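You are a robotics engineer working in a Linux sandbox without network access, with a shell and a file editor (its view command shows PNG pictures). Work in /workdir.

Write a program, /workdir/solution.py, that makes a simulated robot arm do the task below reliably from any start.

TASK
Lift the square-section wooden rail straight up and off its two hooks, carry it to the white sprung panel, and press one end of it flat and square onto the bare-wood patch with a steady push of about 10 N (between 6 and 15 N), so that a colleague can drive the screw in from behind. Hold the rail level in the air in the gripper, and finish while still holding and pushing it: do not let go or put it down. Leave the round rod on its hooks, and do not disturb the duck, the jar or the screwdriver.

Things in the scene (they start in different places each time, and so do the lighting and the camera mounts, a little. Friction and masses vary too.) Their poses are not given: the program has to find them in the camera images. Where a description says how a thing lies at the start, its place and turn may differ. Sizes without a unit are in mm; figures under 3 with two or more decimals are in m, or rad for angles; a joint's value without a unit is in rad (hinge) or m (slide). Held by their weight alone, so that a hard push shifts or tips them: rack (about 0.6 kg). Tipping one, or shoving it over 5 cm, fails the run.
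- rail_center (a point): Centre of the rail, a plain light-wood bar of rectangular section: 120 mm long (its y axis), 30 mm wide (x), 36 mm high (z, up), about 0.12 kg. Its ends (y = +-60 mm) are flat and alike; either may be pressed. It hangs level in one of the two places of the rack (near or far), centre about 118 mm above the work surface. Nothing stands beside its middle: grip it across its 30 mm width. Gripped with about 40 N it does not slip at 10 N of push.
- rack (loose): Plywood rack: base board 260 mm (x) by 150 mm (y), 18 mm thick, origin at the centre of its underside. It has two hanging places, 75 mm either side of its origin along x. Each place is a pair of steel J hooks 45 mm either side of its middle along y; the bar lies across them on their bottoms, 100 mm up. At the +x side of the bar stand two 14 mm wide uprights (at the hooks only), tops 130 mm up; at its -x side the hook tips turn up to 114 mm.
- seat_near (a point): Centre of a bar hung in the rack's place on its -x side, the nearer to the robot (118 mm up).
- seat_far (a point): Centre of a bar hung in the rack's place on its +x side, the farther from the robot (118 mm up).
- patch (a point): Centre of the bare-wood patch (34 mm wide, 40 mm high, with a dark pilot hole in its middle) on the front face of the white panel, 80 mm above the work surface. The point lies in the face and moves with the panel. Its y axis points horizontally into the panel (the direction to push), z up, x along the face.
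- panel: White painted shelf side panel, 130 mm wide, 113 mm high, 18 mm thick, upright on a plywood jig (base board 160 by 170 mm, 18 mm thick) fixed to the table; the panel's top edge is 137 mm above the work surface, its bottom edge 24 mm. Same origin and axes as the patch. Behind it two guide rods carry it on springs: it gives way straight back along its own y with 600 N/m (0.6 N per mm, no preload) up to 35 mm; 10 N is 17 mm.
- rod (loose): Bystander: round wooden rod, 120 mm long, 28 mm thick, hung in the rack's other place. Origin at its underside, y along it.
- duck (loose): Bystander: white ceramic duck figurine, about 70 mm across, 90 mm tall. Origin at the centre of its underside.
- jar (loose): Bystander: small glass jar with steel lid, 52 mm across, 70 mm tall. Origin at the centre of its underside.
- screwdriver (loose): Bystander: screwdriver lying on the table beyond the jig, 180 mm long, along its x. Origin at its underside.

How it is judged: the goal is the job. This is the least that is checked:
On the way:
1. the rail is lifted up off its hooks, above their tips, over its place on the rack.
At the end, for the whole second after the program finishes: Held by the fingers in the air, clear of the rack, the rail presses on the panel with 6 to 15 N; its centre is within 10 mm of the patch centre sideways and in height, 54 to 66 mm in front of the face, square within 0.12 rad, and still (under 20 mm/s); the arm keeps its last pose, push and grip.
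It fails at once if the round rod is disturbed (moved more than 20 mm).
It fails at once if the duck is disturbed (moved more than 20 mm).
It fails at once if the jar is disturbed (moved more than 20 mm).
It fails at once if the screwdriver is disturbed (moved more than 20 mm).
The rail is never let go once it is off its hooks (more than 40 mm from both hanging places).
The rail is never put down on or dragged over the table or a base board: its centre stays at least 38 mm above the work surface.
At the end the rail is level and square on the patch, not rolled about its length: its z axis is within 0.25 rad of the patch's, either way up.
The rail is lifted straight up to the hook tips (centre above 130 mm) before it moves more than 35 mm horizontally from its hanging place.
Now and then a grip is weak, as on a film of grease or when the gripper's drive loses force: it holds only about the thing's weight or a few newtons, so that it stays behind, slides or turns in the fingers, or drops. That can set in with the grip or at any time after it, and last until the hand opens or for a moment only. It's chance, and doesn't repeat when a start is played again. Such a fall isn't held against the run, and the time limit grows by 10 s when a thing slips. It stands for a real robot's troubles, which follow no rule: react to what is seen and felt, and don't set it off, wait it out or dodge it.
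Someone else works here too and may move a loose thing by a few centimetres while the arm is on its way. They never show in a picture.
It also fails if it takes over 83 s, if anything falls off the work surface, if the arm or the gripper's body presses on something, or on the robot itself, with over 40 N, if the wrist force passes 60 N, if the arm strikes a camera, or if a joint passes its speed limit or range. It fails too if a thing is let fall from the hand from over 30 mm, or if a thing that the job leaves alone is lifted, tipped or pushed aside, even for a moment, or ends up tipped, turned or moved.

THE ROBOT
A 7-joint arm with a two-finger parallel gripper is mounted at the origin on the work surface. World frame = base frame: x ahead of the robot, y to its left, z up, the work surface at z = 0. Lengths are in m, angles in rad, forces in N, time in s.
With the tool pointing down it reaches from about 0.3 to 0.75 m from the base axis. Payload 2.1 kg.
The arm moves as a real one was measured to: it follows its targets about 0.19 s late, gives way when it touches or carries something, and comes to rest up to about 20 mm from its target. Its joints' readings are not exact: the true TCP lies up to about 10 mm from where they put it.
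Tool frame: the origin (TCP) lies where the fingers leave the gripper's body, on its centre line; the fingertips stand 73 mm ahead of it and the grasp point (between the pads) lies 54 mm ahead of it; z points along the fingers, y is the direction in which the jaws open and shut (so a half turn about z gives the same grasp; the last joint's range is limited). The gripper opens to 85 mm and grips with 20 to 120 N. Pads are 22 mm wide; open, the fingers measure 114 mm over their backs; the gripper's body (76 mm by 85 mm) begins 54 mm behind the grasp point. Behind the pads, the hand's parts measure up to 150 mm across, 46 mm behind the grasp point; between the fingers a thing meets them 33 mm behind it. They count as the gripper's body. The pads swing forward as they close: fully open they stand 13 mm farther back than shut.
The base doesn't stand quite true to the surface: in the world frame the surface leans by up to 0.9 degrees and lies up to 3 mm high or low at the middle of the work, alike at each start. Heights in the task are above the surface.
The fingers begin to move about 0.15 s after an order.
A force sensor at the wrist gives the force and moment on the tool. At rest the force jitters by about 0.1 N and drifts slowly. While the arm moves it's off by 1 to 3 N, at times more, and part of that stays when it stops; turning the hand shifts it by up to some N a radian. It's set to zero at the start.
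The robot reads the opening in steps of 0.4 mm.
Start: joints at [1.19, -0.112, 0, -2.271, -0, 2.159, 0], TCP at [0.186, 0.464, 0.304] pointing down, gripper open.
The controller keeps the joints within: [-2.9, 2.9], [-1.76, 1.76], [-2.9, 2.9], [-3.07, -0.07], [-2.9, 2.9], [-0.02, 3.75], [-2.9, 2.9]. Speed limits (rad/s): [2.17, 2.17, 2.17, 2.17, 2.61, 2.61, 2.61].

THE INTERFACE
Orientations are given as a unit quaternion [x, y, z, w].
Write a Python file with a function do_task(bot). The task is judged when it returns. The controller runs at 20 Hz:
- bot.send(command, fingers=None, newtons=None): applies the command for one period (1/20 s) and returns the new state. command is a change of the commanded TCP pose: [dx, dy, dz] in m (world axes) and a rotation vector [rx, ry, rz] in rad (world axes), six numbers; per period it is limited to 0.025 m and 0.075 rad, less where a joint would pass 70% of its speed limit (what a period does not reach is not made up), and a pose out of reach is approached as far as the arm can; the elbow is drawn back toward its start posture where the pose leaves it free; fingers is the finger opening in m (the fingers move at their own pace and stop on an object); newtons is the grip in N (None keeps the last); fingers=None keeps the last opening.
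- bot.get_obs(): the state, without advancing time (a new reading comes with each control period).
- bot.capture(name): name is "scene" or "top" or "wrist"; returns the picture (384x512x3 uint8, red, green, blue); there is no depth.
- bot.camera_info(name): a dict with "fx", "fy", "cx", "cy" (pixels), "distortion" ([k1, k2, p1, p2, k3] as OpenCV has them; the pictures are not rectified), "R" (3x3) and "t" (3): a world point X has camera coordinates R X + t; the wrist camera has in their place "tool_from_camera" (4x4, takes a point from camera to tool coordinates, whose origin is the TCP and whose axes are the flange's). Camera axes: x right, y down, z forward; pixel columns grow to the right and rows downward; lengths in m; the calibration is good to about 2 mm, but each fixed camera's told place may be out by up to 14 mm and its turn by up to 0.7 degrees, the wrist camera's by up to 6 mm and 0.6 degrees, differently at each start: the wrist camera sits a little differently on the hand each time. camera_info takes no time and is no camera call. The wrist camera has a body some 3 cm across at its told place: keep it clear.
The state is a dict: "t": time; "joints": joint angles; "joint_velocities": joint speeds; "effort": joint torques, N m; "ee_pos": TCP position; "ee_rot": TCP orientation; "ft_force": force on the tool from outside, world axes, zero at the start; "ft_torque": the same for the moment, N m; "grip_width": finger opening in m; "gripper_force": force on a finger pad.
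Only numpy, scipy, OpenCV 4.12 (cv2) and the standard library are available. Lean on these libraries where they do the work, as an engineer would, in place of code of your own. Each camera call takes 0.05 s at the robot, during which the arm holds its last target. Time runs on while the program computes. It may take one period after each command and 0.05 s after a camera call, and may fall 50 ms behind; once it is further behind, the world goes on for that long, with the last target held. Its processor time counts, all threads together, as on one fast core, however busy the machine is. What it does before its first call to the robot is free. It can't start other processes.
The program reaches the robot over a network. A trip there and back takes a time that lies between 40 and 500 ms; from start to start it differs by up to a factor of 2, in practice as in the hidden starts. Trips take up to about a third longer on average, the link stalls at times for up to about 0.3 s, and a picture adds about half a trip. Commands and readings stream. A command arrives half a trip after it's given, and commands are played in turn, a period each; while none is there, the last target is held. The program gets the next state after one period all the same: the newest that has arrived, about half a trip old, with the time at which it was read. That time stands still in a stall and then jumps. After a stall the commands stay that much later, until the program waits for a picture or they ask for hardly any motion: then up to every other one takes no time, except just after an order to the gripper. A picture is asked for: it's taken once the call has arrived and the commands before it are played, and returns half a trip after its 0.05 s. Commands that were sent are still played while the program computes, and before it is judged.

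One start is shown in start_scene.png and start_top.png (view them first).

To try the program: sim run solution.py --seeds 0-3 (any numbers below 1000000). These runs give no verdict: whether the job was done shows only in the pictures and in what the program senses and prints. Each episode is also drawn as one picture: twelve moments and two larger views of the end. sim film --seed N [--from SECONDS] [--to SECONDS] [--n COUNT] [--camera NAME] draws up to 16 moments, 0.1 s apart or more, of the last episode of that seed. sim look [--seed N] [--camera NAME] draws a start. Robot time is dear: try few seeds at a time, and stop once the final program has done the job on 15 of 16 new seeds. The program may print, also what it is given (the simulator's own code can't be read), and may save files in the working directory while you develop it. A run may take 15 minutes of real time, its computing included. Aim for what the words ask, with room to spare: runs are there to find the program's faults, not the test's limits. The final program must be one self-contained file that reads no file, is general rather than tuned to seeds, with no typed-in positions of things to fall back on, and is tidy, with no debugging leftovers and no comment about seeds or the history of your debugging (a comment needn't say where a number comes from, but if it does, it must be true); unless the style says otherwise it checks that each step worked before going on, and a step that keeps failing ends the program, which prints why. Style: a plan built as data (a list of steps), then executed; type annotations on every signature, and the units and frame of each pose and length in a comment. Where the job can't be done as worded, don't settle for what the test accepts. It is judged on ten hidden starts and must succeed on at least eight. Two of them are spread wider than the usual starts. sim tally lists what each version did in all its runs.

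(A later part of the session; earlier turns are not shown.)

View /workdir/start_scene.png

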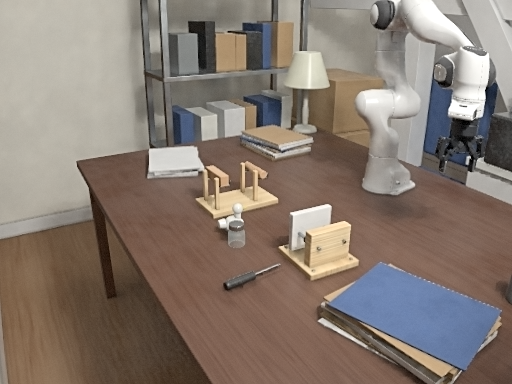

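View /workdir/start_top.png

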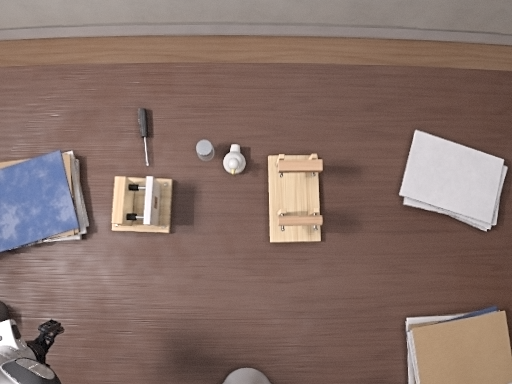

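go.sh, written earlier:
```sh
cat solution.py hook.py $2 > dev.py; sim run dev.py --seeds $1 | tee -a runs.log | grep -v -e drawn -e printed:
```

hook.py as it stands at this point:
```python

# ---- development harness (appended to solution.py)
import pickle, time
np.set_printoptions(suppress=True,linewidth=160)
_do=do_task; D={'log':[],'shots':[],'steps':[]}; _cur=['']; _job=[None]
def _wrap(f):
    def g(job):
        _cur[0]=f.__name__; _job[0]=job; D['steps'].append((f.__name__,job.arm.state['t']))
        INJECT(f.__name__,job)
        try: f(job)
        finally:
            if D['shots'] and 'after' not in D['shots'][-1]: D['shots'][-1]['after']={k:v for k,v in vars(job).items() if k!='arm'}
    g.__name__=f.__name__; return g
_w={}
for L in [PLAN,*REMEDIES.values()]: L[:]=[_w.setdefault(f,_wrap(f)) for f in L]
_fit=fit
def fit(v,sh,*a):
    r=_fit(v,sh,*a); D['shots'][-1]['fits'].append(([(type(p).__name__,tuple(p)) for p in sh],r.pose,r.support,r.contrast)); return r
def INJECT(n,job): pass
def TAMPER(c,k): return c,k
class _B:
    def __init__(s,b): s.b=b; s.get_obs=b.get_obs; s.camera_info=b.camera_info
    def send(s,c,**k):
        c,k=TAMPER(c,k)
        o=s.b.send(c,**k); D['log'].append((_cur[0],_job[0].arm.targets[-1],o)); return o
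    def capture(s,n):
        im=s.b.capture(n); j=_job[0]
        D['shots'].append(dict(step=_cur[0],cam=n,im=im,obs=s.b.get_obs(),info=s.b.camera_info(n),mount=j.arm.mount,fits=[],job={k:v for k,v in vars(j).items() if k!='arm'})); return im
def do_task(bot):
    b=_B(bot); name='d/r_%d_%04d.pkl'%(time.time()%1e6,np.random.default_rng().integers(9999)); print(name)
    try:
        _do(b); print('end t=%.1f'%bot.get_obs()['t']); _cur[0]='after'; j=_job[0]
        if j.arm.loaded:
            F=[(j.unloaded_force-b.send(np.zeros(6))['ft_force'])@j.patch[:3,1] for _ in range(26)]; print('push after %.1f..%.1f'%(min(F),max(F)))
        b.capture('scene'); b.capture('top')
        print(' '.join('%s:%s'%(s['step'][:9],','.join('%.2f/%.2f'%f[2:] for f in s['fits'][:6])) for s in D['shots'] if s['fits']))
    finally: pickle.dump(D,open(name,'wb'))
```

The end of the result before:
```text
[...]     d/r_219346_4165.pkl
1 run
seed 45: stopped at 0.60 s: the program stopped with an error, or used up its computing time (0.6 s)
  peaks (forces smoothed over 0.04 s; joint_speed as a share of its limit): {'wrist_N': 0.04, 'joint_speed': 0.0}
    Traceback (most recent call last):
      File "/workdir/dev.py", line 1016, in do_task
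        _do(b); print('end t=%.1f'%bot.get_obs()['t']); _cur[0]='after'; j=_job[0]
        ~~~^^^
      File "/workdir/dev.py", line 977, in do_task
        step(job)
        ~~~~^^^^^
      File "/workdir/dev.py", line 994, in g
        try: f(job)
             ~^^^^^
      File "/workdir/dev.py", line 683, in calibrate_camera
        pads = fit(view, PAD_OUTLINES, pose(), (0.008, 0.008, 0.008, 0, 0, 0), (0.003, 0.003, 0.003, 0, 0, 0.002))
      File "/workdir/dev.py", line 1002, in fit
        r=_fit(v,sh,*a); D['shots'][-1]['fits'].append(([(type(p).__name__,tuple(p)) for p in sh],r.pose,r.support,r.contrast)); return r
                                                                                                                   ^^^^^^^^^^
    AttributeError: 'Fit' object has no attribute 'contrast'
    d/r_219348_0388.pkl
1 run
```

```bash
cd /workdir; sed -i "s/r.contrast/r.evidence/; s#'%.2f/%.2f'%f\[2:\] for f in s\['fits'\]\[:6\]#'%.2f'%f[2] for f in s['fits'][:2]#" hook.py; sh go.sh 46 inj_stay.py; sh go.sh 45 inj_panel.py; sed -n '/^# -* arm/,$p' solution.py
```

```text
seed 46: ran (53.03 s, 2.31 s of it while the program computed)
  peaks (forces smoothed over 0.04 s; joint_speed as a share of its limit): {'wrist_N': 9.74, 'joint_speed': 0.4}
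    d/r_219441_4958.pkl
    8.7 s, tell_rail_from_rod: the rack was moved.
    13.6 s, measure_rail: the rack was moved.
    24.2 s, check_lift: the fingers are empty.
    Holding the rail on the patch: 9.6 N, 0.8 mm sideways, -1.1 mm high, 0.005 rad out of square.
    end t=49.2
    push after 9.5..9.8
    calibrate:0.75 measure_p:0.82 tell_rail:0.75,0.74 tell_rail:0.80 measure_r:0.72,0.58 measure_r:0.79,0.86 reach_rai:0.76,0.51 measure_r:0.76,0.75 reach_rai:0.78,0.83 check_lif:0.75,0.43 check_gri:0.85,0.45 check_res:0.89,0.45
1 run
seed 45: ran (39.98 s, 3.01 s of it while the program computed)
  peaks (forces smoothed over 0.04 s; joint_speed as a share of its limit): {'wrist_N': 1.07, 'joint_speed': 0.43}
    d/r_219492_6029.pkl
    19.5 s, reach_rail: the rack was moved.
    25.3 s, reach_rail: the rack was moved.
    31.0 s, reach_rail: the rack was moved.
    37.0 s, reach_rail: the rack was moved.
    Giving up, the job is not done: the rack was moved.
    end t=37.4
    calibrate:1.00 measure_p:0.95 tell_rail:0.86 measure_r:0.78,0.83 reach_rai:0.72,0.56 measure_r:0.79,0.85 reach_rai:0.69,0.60 measure_r:0.77,0.94 reach_rai:0.69,0.64 measure_r:0.74,0.62 reach_rai:0.67,0.64
1 run
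# ---------------------------------------------------------------- arm

PERIOD = 0.05  # s
OPEN = 0.085  # m, finger opening
FAST, SLOW = 0.22, 0.05  # m/s, mean speeds of the TCP in free space and near things
CREEP = 0.016  # m/s, at the panel
TURN_RATE = 0.65  # rad/s, mean
LAST_JOINT_RANGE = 2.75  # rad either way, short of the limit


def last_joint(tool: Pose) -> float:
    """Approximate angle (rad) of joint 7 for a downward tool pose."""
    return float(np.angle(complex(*tool[:2, 3]) / complex(*tool[:2, 0])))


class Arm:
    """Streams TCP poses to the robot, and trims away the offset that joint friction leaves."""

    def __init__(self, bot: Any) -> None:
        self.bot = bot
        self.state = bot.get_obs()
        self.lens = bot.camera_info("wrist")
        self.mount: Pose = np.asarray(self.lens["tool_from_camera"])  # wrist camera, tool frame
        self.targets = deque([self.tool], maxlen=18)  # the wanted poses that the arm may lag behind
        self.forces = deque([self.state["ft_force"]], maxlen=4)
        self.loaded = False  # whether the fingers should have the rail between them

    @property
    def tool(self) -> Pose:
        """The TCP's pose by the joint readings."""
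        return pose(*self.state["ee_pos"], *Rotation.from_quat(self.state["ee_rot"]).as_rotvec())

    @property
    def force(self) -> Array:
        """Smoothed force on the tool (N, world axes)."""
        return np.mean(self.forces, axis=0)

    def send(self, change: Array, **fingers: float) -> None:
        """One period with a change (m, rad; world axes) of the commanded pose."""
        self.state = self.bot.send(change, **fingers)
        self.forces.append(self.state["ft_force"])
        self.check_load()

    def check_load(self) -> None:
        """Raise if the fingers have closed on the place where the rail should be."""
        if self.loaded and self.state["grip_width"] < RAIL_WIDTH - 0.008:
            self.loaded = False
            raise RailMissed("the fingers are empty")

    def follow(self, target: Pose, error: Array | float = 0.0) -> None:
        """One period towards a wanted TCP pose, with a correction for a pose error (m, rad; world axes).
        The correction is gentle because of the lag, with an extra share for small errors,
        which would otherwise not overcome the friction."""
        small = np.repeat([0.0015, 0.006], 3)
        rate = 0.6 * np.clip(error, -20 * small, 20 * small) + 0.9 * np.clip(error, -small, small)
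        change = difference(target, self.targets[-1]) + PERIOD * rate
        self.targets.append(target)
        self.send(change)

    def path_error(self) -> Array:
        """The way (m, rad; world axes) from the TCP to the nearest of the recent wanted poses."""
        nearest = min(self.targets, key=lambda past: np.linalg.norm(past[:3, 3] - self.state["ee_pos"]))
        return difference(nearest, self.tool)

    def move(self, goal: Pose, speed: float, force_limit: float = 20.0) -> bool:
        """Go straight to a TCP pose. If the force changes by force_limit (N), stop and return False."""
        start, force_before = self.targets[-1], self.force
        swing = np.angle(complex(*goal[:2, 3]) / complex(*start[:2, 3]))
        twist = last_joint(goal) - last_joint(start)
        spin = np.r_[np.zeros(5), swing - twist]  # the way round that keeps joint 7 in range
        rest = difference(goal, displaced(start, spin))
        distance = np.linalg.norm(rest[:3])
        turn = max(abs(twist), np.linalg.norm(spin[3:] + rest[3:]))
        seconds = max(distance / speed, 2.8 * np.sqrt(distance), turn / TURN_RATE, 0.2)
        for phase in np.linspace(0, np.pi, int(seconds / PERIOD) + 2)[1:]:
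            share = (1 - np.cos(phase)) / 2
            target = displaced(displaced(start, share * spin), share * rest)
            self.follow(target, self.path_error() if speed <= SLOW else 0.0)
            if np.linalg.norm(self.force - force_before) > force_limit:
                self.stop()
                return False
        return True

    def stop(self) -> None:
        """Take back the part of the ordered motion that the arm has not made yet."""
        start, back = self.targets[-1], difference(self.tool, self.targets[-1])
        count = 2 + int(np.linalg.norm(back[:3]) / 0.008)
        for k in range(1, count + 1):
            self.follow(displaced(start, back * k / count))

    def settle(self, tolerance: Sequence[float], seconds: float = 2.5) -> float:
        """Wait until the TCP keeps within a tolerance (m, tool axes) of the wanted pose.
        Returns the distance left (m)."""
        goal, calm = self.targets[-1], 0
        for _ in range(int(seconds / PERIOD)):
            self.follow(goal, self.path_error())
            inside = np.abs(offset(self.tool, goal)) < np.r_[tolerance, 0.02, 0.02, 0.02]
            calm = calm + 1 if inside.all() else 0
            if calm == 4:
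                break
        return float(np.linalg.norm(difference(goal, self.tool)[:3]))

    def pause(self, seconds: float) -> None:
        for _ in range(int(seconds / PERIOD)):
            self.follow(self.targets[-1])

    def come_to_rest(self) -> None:
        self.pause(0.3)
        for _ in range(int(1.2 / PERIOD)):
            if np.abs(self.state["joint_velocities"]).max() < 0.06:  # rad/s
                break
            self.pause(PERIOD)

    def set_fingers(self, opening: float, newtons: float) -> float:
        """Order an opening (m), wait for the fingers to stop, and return their opening (m)."""
        before = last = self.state["grip_width"]
        self.send(np.zeros(6), fingers=opening, newtons=newtons)
        changed = self.state["t"]
        for _ in range(int(2.5 / PERIOD)):
            self.pause(PERIOD)
            width = self.state["grip_width"]
            if abs(width - last) > 0.0005:
                last, changed = width, self.state["t"]
            blocked = opening < last < before and self.state["t"] > changed + 0.25
            if blocked or abs(width - opening) < 0.002:
                break
        return self.state["grip_width"]

    def look(self, between_pads: bool = False) -> View:
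        """A wrist picture, taken at rest. The fingers are left out, unless it is of what they hold."""
        self.come_to_rest()
        picture = self.bot.capture("wrist")
        self.state = self.bot.get_obs()
        self.check_load()
        self.targets.extend([self.targets[-1]] * self.targets.maxlen)
        view = View(picture, self.lens, self.tool @ self.mount)
        view.ignore([PALM] + ([] if between_pads else finger_blocks(self.state["grip_width"])), self.tool)
        return view


# ---------------------------------------------------------------- steps

GRIP, PUSH = 60.0, 10.0  # N
TOUCH = 4.0  # N, change of the wrist force that stops a slow move
SPRING = 600.0  # N/m, of the panel
HAND_DOWN = pose(rz=np.pi / 2) @ pose(rx=np.pi)  # jaws across a frame's x, camera on its -y side
HAND_ON_RAIL = pose(z=0.060) @ HAND_DOWN  # TCP when gripping, rail frame
HOVER = 0.066  # m above the gripping pose: the whole rail is in view, a held one clear of the rack
TRAVEL_HEIGHT = 0.250  # m, world z of the TCP at which a held rail passes over everything
RACK_SUPPORT = 0.62  # least share of the rack's edges that must be found
STANDOFF = 0.020  # m from the rail's end to the panel's face, where there is room


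class Job:
    """What the steps know about the scene."""

    def __init__(self, bot: Any) -> None:
        self.arm = Arm(bot)
        self.patch: Pose | None = None  # with the springs at rest
        self.rack: Pose | None = None
        self.seat: int | None = None  # index in SEATS of the rail's place
        self.rail: Pose | None = None  # where it rests
        self.bystanders = np.zeros((0, 3))  # points on them, m, world frame
        self.held: Pose = np.linalg.inv(HAND_ON_RAIL)  # the gripped rail, tool frame
        self.let_go: Pose | None = None  # the TCP when the hand last parted from the rail
        self.pushed = False  # whether the rail has been pressed on the panel in this grip
        self.entry = 0.0  # m, patch x: where the rail goes down in front of the panel
        self.unloaded_force = np.zeros(3)  # N, world axes: the sensor's reading before the push

    def tool_for(self, rail: Pose) -> Pose:
        """The TCP pose that puts the held rail at a pose."""
        return rail @ np.linalg.inv(self.held)

    def rail_on_patch(self, depth: float, side: float = 0.0) -> Pose:
        """The rail square on the panel, pushed in by depth (m) and beside the patch by side (m).
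        Coming in from the side it keeps a little low, to pass under the end of the rod."""
        return self.patch @ pose(side, depth - RAIL_LENGTH / 2, -0.0035 if self.entry else 0.0)

    def rack_points(self, blocks: Sequence[Box]) -> Array:
        """World points (m) spread through some blocks of the rack."""
        return apply(self.rack, np.vstack([block.filling() for block in blocks]))

    def room(self, sides: Sequence[float], blocks: Sequence[Box]) -> float:
        """Free length (m) behind a rail that touches the panel anywhere between some places (m, patch x),
        up to the bystanders or the given blocks of the rack."""
        x, y, _ = apply(np.linalg.inv(self.patch), np.vstack([self.rack_points(blocks), self.bystanders])).T
        lane = RAIL_WIDTH / 2 + 0.010
        behind = (x > min(sides) - lane) & (x < max(sides) + lane) & (y < -RAIL_LENGTH / 2)
        return float(np.min(-y[behind], initial=np.inf)) - RAIL_LENGTH

    def standoff(self) -> float:
        """Gap (m) to keep from the panel when going down or up: less if something is close behind."""
        return min(self.room([self.entry], UPRIGHTS + HOOKS + BARS) / 2, STANDOFF)

    def push_force(self) -> float:
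        """The push on the panel (N)."""
        return float((self.unloaded_force - self.arm.force) @ self.patch[:3, 1])


def require(condition: bool, reason: str, kind: type[Fault] = Fault) -> None:
    if not condition:
        raise kind(reason)


def raised(frame: Pose, height: float) -> Pose:
    """The frame, moved straight up if need be so that its world z is at least height (m)."""
    return pose(z=max(0.0, height - frame[2, 3])) @ frame


def within_wrist_range(thing: Pose, tool: Pose) -> Pose:
    """A bar's frame or its half turn about z: the one that joint 7 reaches sooner from a TCP pose."""
    def effort(frame: Pose) -> tuple[bool, float]:
        angle = last_joint(frame @ HAND_DOWN)
        return abs(angle) > LAST_JOINT_RANGE, abs(angle - last_joint(tool))

    return min(thing, thing @ pose(rz=np.pi), key=effort)


def with_room_for_hand(job: Job) -> Pose:
    """The fallen rail's frame or its half turn: one from which the hand clears all that stands near."""
    tall = np.vstack([apply(job.patch, JIG[1].filling()), job.rack_points(UPRIGHTS + HOOKS + BARS)])
    nearer = within_wrist_range(job.rail, job.arm.tool)
    for rail in (nearer, nearer @ pose(rz=np.pi)):
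        to_rail = np.linalg.inv(levelled(rail))
        x, y, _ = apply(to_rail, np.vstack([tall, job.bystanders])).T
        at_hand = np.hypot(x / 0.075, y / 0.048) < 1
        at_camera = np.linalg.norm(apply(to_rail, tall)[:, :2] - (HAND_DOWN @ job.arm.mount)[:2, 3], axis=1) < 0.035
        if not at_hand.any() and not at_camera.any() and abs(last_joint(rail @ HAND_DOWN)) < LAST_JOINT_RANGE:
            return rail
    raise Hopeless("the fallen rail lies too close to other things to be gripped")


def travel(arm: Arm, goal: Pose) -> None:
    """Rise clear of the things on the table, then go to a TCP pose above them."""
    if arm.targets[-1][2, 3] < TRAVEL_HEIGHT - 0.02:
        require(arm.move(raised(arm.targets[-1], TRAVEL_HEIGHT), 2 * SLOW), "the way up is blocked")
    require(arm.move(goal, FAST), "the hand struck something on its way", Hopeless)


def calibrate_camera(job: Job) -> None:
    """Correct the wrist camera's told place by where it sees the open finger pads."""
    arm = job.arm
    view = View(arm.bot.capture("wrist"), arm.lens, arm.mount)  # its "world" is the tool frame
    pads = fit(view, PAD_OUTLINES, pose(), (0.008, 0.008, 0.008, 0, 0, 0), (0.003, 0.003, 0.003, 0, 0, 0.002))
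    require(pads.support > 0.5, "the finger pads are not recognised")
    arm.mount = np.linalg.inv(pads.pose) @ arm.mount


def survey(job: Job) -> None:
    """Find the rack and the patch roughly in the top picture."""
    info = job.arm.bot.camera_info("top")
    camera = np.linalg.inv(pose(*info["t"], *Rotation.from_matrix(info["R"]).as_rotvec()))
    top = View(job.arm.bot.capture("top"), info, camera)
    boards = find_boards(top)
    require(boards is not None, "the rack or the jig is not in the top picture")
    job.rack, jig = boards
    job.patch = find_patch(top, jig)
    job.bystanders = find_bystanders(top)


def measure_patch(job: Job) -> None:
    """Fit the panel in a wrist picture from above and in front."""
    travel(job.arm, job.patch @ pose(y=-0.045, z=0.180, rx=0.25) @ HAND_DOWN)
    panel = fit(job.arm.look(), PANEL, job.patch, (0.04, 0.04, 0.012, 0, 0, 0.15),
                (0.005, 0.005, 0.005, 0.005, 0.005, 0.03))
    require(panel.support > 0.65, "the panel is not recognised")
    job.patch = panel.pose


def tell_rail_from_rod(job: Job) -> None:
    """From above the rack's middle, where the rail shows two faces, see which seat holds it."""
    arm = job.arm
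    travel(arm, within_wrist_range(job.rack, arm.tool) @ pose(y=0.010, z=0.320) @ HAND_DOWN)
    view = arm.look()
    rack = find_rack(view, job.rack)
    require(rack.support > RACK_SUPPORT, "the rack is not recognised")
    shift = np.linalg.norm(offset(rack.pose, job.rack)[:2])  # m
    job.rack = rack.pose
    require(shift < 0.04, "the rack was moved")
    view.ignore(JIG, job.patch)
    as_rail, as_rod = np.array([[silhouette_match(view, job.rack, seat, bar) for seat in SEATS]
                                for bar in (RAIL, ROD)])
    squareness = (as_rail - as_rod) / np.maximum(as_rail, as_rod).clip(min=100)
    require(np.ptp(squareness) > 0.15, "the rail cannot be told from the rod")
    job.seat = int(np.argmax(squareness))


def measure_rail(job: Job) -> None:
    """Fit the rack and the rail from just above the rail's seat; follow the rack if it was moved."""
    arm = job.arm
    expected = job.rack @ SEATS[job.seat]
    travel(arm, pose(z=HOVER) @ within_wrist_range(expected, arm.tool) @ HAND_ON_RAIL)
    view = arm.look()
    rack = find_rack(view, job.rack)
    require(rack.support > RACK_SUPPORT, "the rack is not where it was", RackLost)
    job.rack = rack.pose
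    seat = job.rack @ SEATS[job.seat]
    require(np.linalg.norm(offset(seat, expected)[:3]) < 0.015, "the rack was moved")
    rail = find_hung(view, RAIL, seat)
    seen = silhouette_match(view, job.rack, SEATS[job.seat], RAIL)  # px
    require(rail.support > 0.5 and seen > 500, "the rail is not on its hooks", RailFell)
    job.rail = rail.pose


def check_over_seat(job: Job) -> None:
    """A rail lost over its seat may still be on its hooks; one lost elsewhere has fallen."""
    away = np.linalg.norm(offset(job.let_go, job.rack @ SEATS[job.seat])[:2])  # m
    require(away < 0.06, "the rail was lost away from its hooks", RailFell)


def search_table(job: Job) -> None:
    """Look for the fallen rail where it was lost, then midway between its seat and the panel."""
    arm = job.arm
    midway = ((job.rack @ SEATS[job.seat])[:2, 3] + job.patch[:2, 3]) / 2  # m, world x and y
    for place in (job.let_go[:2, 3], midway):
        travel(arm, pose(*place, 0.340) @ HAND_DOWN)
        view = arm.look()
        view.ignore(RACK, job.rack, margin=5)
        view.ignore(JIG, job.patch, margin=5)
        job.rail = find_stray_wood(view)
        if job.rail is not None:
            return
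    raise Hopeless("the fallen rail is not on the open table")


def measure_fallen_rail(job: Job) -> None:
    """Fit the fallen rail from above, and go down towards it if there is room for the hand."""
    arm = job.arm
    travel(arm, raised(with_room_for_hand(job) @ HAND_ON_RAIL, TRAVEL_HEIGHT - 0.015))
    rail = find_lying(arm.look(), job.rail)
    require(rail.support > 0.5, "the fallen rail is not recognised")
    job.rail = rail.pose
    job.rail = with_room_for_hand(job)
    travel(arm, raised(job.rail @ HAND_ON_RAIL, TRAVEL_HEIGHT - 0.015))
    arm.set_fingers(2 * RAIL_WIDTH, GRIP)
    require(arm.move(pose(z=HOVER) @ job.rail @ HAND_ON_RAIL, 2 * SLOW, 2 * TOUCH), "the way down is blocked")
    rail = find_lying(arm.look(), job.rail)
    require(rail.support > 0.5, "the fallen rail is not recognised")
    job.rail = rail.pose


def choose_entry(job: Job) -> None:
    """Go down straight in front of the patch if the rail fits there, else as little aside as it takes."""
    for millimetres in sorted(range(-55, 56, 5), key=abs):
        job.entry = millimetres / 1000
        if job.standoff() > STANDOFF / 2 and job.room([0.0, job.entry], UPRIGHTS + HOOKS) > 0.004 - PUSH / SPRING:
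            return
    raise Hopeless("there is no room for the rail in front of the panel")


def reach_rail(job: Job) -> None:
    """Lower the open fingers around the rail's middle, and see that it is still there."""
    arm = job.arm
    job.rail = within_wrist_range(job.rail, arm.tool)
    grasp = job.rail @ HAND_ON_RAIL
    arrived = arm.move(pose(z=HOVER) @ grasp, 2 * SLOW, 2 * TOUCH) and arm.move(grasp, SLOW, TOUCH)
    require(arrived, "the fingers met something on the way down", RailMissed)
    require(arm.settle((0.004, 0.002, 0.0025)) < 0.008, "the hand did not get to the rail", RailMissed)
    view = arm.look()
    if np.linalg.norm(offset(job.rail, job.rack @ SEATS[job.seat])[:3]) < 0.04:
        moved = np.linalg.norm(offset(find_rack(view, job.rack).pose, job.rack)[:2])  # m
        require(moved < 0.008, "the rack was moved", RailMissed)
    rail = fit(view, RAIL, job.rail, (0.008, 0.008, 0, 0, 0, 0.05), (0.002, 0.002, 0.002, 0.003, 0.003, 0.02))
    aside = offset(rail.pose, arm.tool)[1]  # m, tool y
    require(rail.support > 0.55 and abs(aside) < 0.010, "the rail is not between the fingers", RailMissed)
    job.rail = rail.pose
    if abs(aside) > 0.002:
        arm.move(grasp @ pose(y=offset(rail.pose, grasp)[1]), SLOW)
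        arm.settle((0.004, 0.0015, 0.003), 1.5)


def grip_rail(job: Job) -> None:
    """Close the fingers, which centres the rail between them, and check its width."""
    arm = job.arm
    _, along, up, pitch, _, _ = offset(job.rail, arm.tool @ np.linalg.inv(HAND_ON_RAIL))
    job.held = np.linalg.inv(HAND_ON_RAIL) @ pose(y=along, z=up, rx=pitch)
    width = arm.set_fingers(0.0, GRIP)
    if abs(width - RAIL_HEIGHT) < 0.0015:
        open_hand(job)
        raise Hopeless("the rail lies on its side, and would be pressed on rolled a quarter turn")
    require(not -0.002 < width - 2 * ROD[0].radius < 0.0002, "this bar is as thin as the rod", RackLost)
    require(abs(width - RAIL_WIDTH) < 0.003, f"the fingers stopped at {width * 1000:.1f} mm", RailMissed)
    arm.loaded, job.pushed = True, False


def lift_rail(job: Job) -> None:
    """Straight up, clear of the hook tips and the uprights."""
    require(job.arm.move(pose(z=HOVER) @ job.arm.targets[-1], SLOW, 10.0), "the rail is caught", RailSlipped)


def measure_held(job: Job) -> None:
    """See how the rail lies in the fingers."""
    arm = job.arm
    view = arm.look(between_pads=True)
    rail = find_held(view, arm.tool @ job.held, job.pushed)
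    require(rail.support > 0.4, "the rail is not recognised in the hand")
    job.held = np.linalg.inv(arm.tool) @ rail.pose


def check_lift(job: Job) -> None:
    """The rail must have come up with the fingers, without sliding or turning in them."""
    before = job.held
    measure_held(job)
    slip = offset(job.held, before)
    slid, turned = np.linalg.norm(slip[:3]), abs(slip[3])
    require(slid < 0.006 and turned < 0.1,
            f"the rail slid {slid * 1000:.0f} mm and turned {turned:.2f} rad in the fingers", RailSlipped)


def check_grip(job: Job) -> None:
    """The rail must lie well between the pads, and stick out enough to keep the hand off the panel."""
    measure_held(job)
    _, along, up, pitch, _, _ = offset(job.held, np.linalg.inv(HAND_ON_RAIL))
    require(abs(along) < 0.013 and abs(up) < 0.012 and abs(pitch) < 0.15,
            f"the rail has slipped {along * 1000:.0f} mm along, {up * 1000:.0f} mm up, {pitch:.2f} rad", RailSlipped)


def carry_rail(job: Job) -> None:
    """Over to the panel and down in front of the patch."""
    arm = job.arm
    gap = job.standoff()
    above = job.tool_for(job.rail_on_patch(-gap, job.entry))
    travel(arm, raised(above, TRAVEL_HEIGHT - 0.01))
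    arm.come_to_rest()
    arm.settle((gap / 3, 0.01, 0.01), 0.3 if gap == STANDOFF else 2.5)
    ready = job.tool_for(job.rail_on_patch(-min(gap, 0.012), job.entry))
    require(arm.move(ready, SLOW * gap / STANDOFF, TOUCH), "the rail met something on the way down")
    require(arm.settle((0.004, 0.003, 0.003)) < 0.01, "the hand did not get to the panel")


def zero_force(job: Job) -> None:
    """Read the force sensor at rest, with the rail clear of the panel."""
    job.arm.pause(0.25)
    job.unloaded_force = job.arm.force


def press_rail(job: Job) -> None:
    """Advance until the push is steady at its set value, with the rail on the patch's axis.
    A rail that came down beside the patch slides over once its far end clears the rack."""
    arm = job.arm
    job.pushed = True
    touching = job.rail_on_patch(0.0)
    side, ordered = offset(arm.targets[-1] @ job.held, touching)[:2]  # m, patch axes; the arm gives way too
    room = job.room([0.0, side], UPRIGHTS + HOOKS)
    calm = 0
    for _ in range(int(15 / PERIOD)):
        push = job.push_force()
        actual_side, depth = offset(arm.tool @ job.held, touching)[:2]  # m, if the grip holds
        require(depth - push / SPRING < 0.009, "the hand advances but the push does not grow", RailSlipped)
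        require(push < 2 * PUSH, "the panel does not give way", Hopeless)
        ordered += PERIOD * np.clip(1.5 * (PUSH - push) / SPRING, -CREEP, CREEP)
        if depth + room > 0.003:
            side -= np.clip(side, -PERIOD * CREEP, PERIOD * CREEP)
        error = difference(job.tool_for(job.rail_on_patch(depth, actual_side if side else 0.0)), arm.tool)
        arm.follow(job.tool_for(job.rail_on_patch(ordered, side)), error)
        in_place = side == 0 and np.linalg.norm(error[:3]) < 0.003 and np.linalg.norm(error[3:]) < 0.03
        steady = in_place and abs(push - PUSH) < 1.0
        calm = calm + 1 if steady else 0
        if calm == 10:
            return
    raise Fault("the push does not settle")


def check_result(job: Job) -> None:
    """With the arm left alone, the push must hold and the rail must be square on the patch."""
    check_grip(job)
    job.arm.pause(0.3)
    push = job.push_force()
    side, _, height, *turn = offset(job.arm.tool @ job.held, job.patch)
    result = (f"{push:.1f} N, {side * 1000:.1f} mm sideways, {height * 1000:.1f} mm high, "
              f"{np.linalg.norm(turn):.3f} rad out of square")
    require(abs(push - PUSH) < 2.0 and abs(side) < 0.004 and abs(height) < 0.0055 and np.linalg.norm(turn) < 0.06,
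            result, PushOff)
    print(f"Holding the rail on the patch: {result}.")


def back_off(job: Job) -> None:
    """If the rail is at the panel, take it out the way it came."""
    arm = job.arm
    side, depth, height = offset(arm.targets[-1] @ job.held, job.rail_on_patch(-job.standoff(), job.entry))[:3]
    if depth < -STANDOFF or abs(side) > RAIL_LENGTH or height > RAIL_HEIGHT:  # m, patch axes
        return
    if job.entry:
        aside = pose(*(-side * job.patch[:3, 0])) @ arm.targets[-1]
        require(arm.move(aside, CREEP, 2 * TOUCH), "the rail is caught between the panel and the rack", Hopeless)
    clear = pose(*(-depth * job.patch[:3, 1])) @ arm.targets[-1]
    require(arm.move(clear, 1.2 * SLOW) and arm.move(raised(clear, TRAVEL_HEIGHT), SLOW), "the rail is caught")


def hang_rail(job: Job) -> None:
    """Put the rail back on its hooks, the only place where it may be let go for a new grip."""
    arm = job.arm
    seat = within_wrist_range(job.rack @ SEATS[job.seat], arm.tool)
    travel(arm, pose(z=HOVER) @ job.tool_for(seat))
    view = arm.look()
    view.ignore(RAIL, arm.tool @ job.held, margin=6)
    rack = find_rack(view, job.rack)
    require(rack.support > RACK_SUPPORT, "the rack is not recognised")
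    job.rack = rack.pose
    seat = within_wrist_range(job.rack @ SEATS[job.seat] @ pose(x=-0.003), arm.tool)  # midway to the tips
    require(arm.move(pose(z=0.036) @ job.tool_for(seat), SLOW, TOUCH), "the rail met something above its hooks")
    arm.settle((0.003, 0.0015, 0.004))
    arm.move(job.tool_for(seat), SLOW / 2, TOUCH)
    arm.settle((0.004, 0.003, 0.002), 1.2)
    require(offset(arm.tool @ job.held, seat)[2] < 0.008, "the rail does not go down onto its hooks")


def open_hand(job: Job) -> None:
    """Open the fingers, which are empty or around a resting rail."""
    job.arm.loaded = False
    job.let_go = job.arm.tool
    require(job.arm.set_fingers(OPEN, GRIP) > OPEN - 0.005, "the fingers do not open")


# ---------------------------------------------------------------- plan

Step = Callable[[Job], None]

DELIVER: list[Step] = [choose_entry, reach_rail, grip_rail, lift_rail, check_lift,
                       carry_rail, check_grip, zero_force, press_rail, check_result]
PLAN: list[Step] = [calibrate_camera, survey, measure_patch, tell_rail_from_rod, measure_rail, *DELIVER]
REMEDIES: dict[type[Fault], list[Step]] = {  # each takes the place of the steps that are left
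    RackLost: [open_hand, tell_rail_from_rod, measure_rail, *DELIVER],
    RailMissed: [open_hand, check_over_seat, measure_rail, *DELIVER],
    RailFell: [search_table, measure_fallen_rail, *DELIVER],
    RailSlipped: [measure_held, back_off, measure_held, hang_rail, open_hand, measure_rail, *DELIVER],
    PushOff: [press_rail, check_result],
}
TRIES = 4  # failures of one step that end the program


def do_task(bot: Any) -> None:
    """Execute PLAN. On success the arm is left holding the rail against the patch."""
    job, steps, failures = Job(bot), list(PLAN), Counter()
    while steps:
        step = steps.pop(0)
        try:
            step(job)
        except Fault as fault:
            failures[step] += 1
            print(f"{job.arm.state['t']:.1f} s, {step.__name__}: {fault}.")
            if isinstance(fault, Hopeless) or failures[step] == TRIES:
                print(f"Giving up, the job is not done: {fault}.")
                return
            steps = list(REMEDIES.get(type(fault), [step, *steps]))
```

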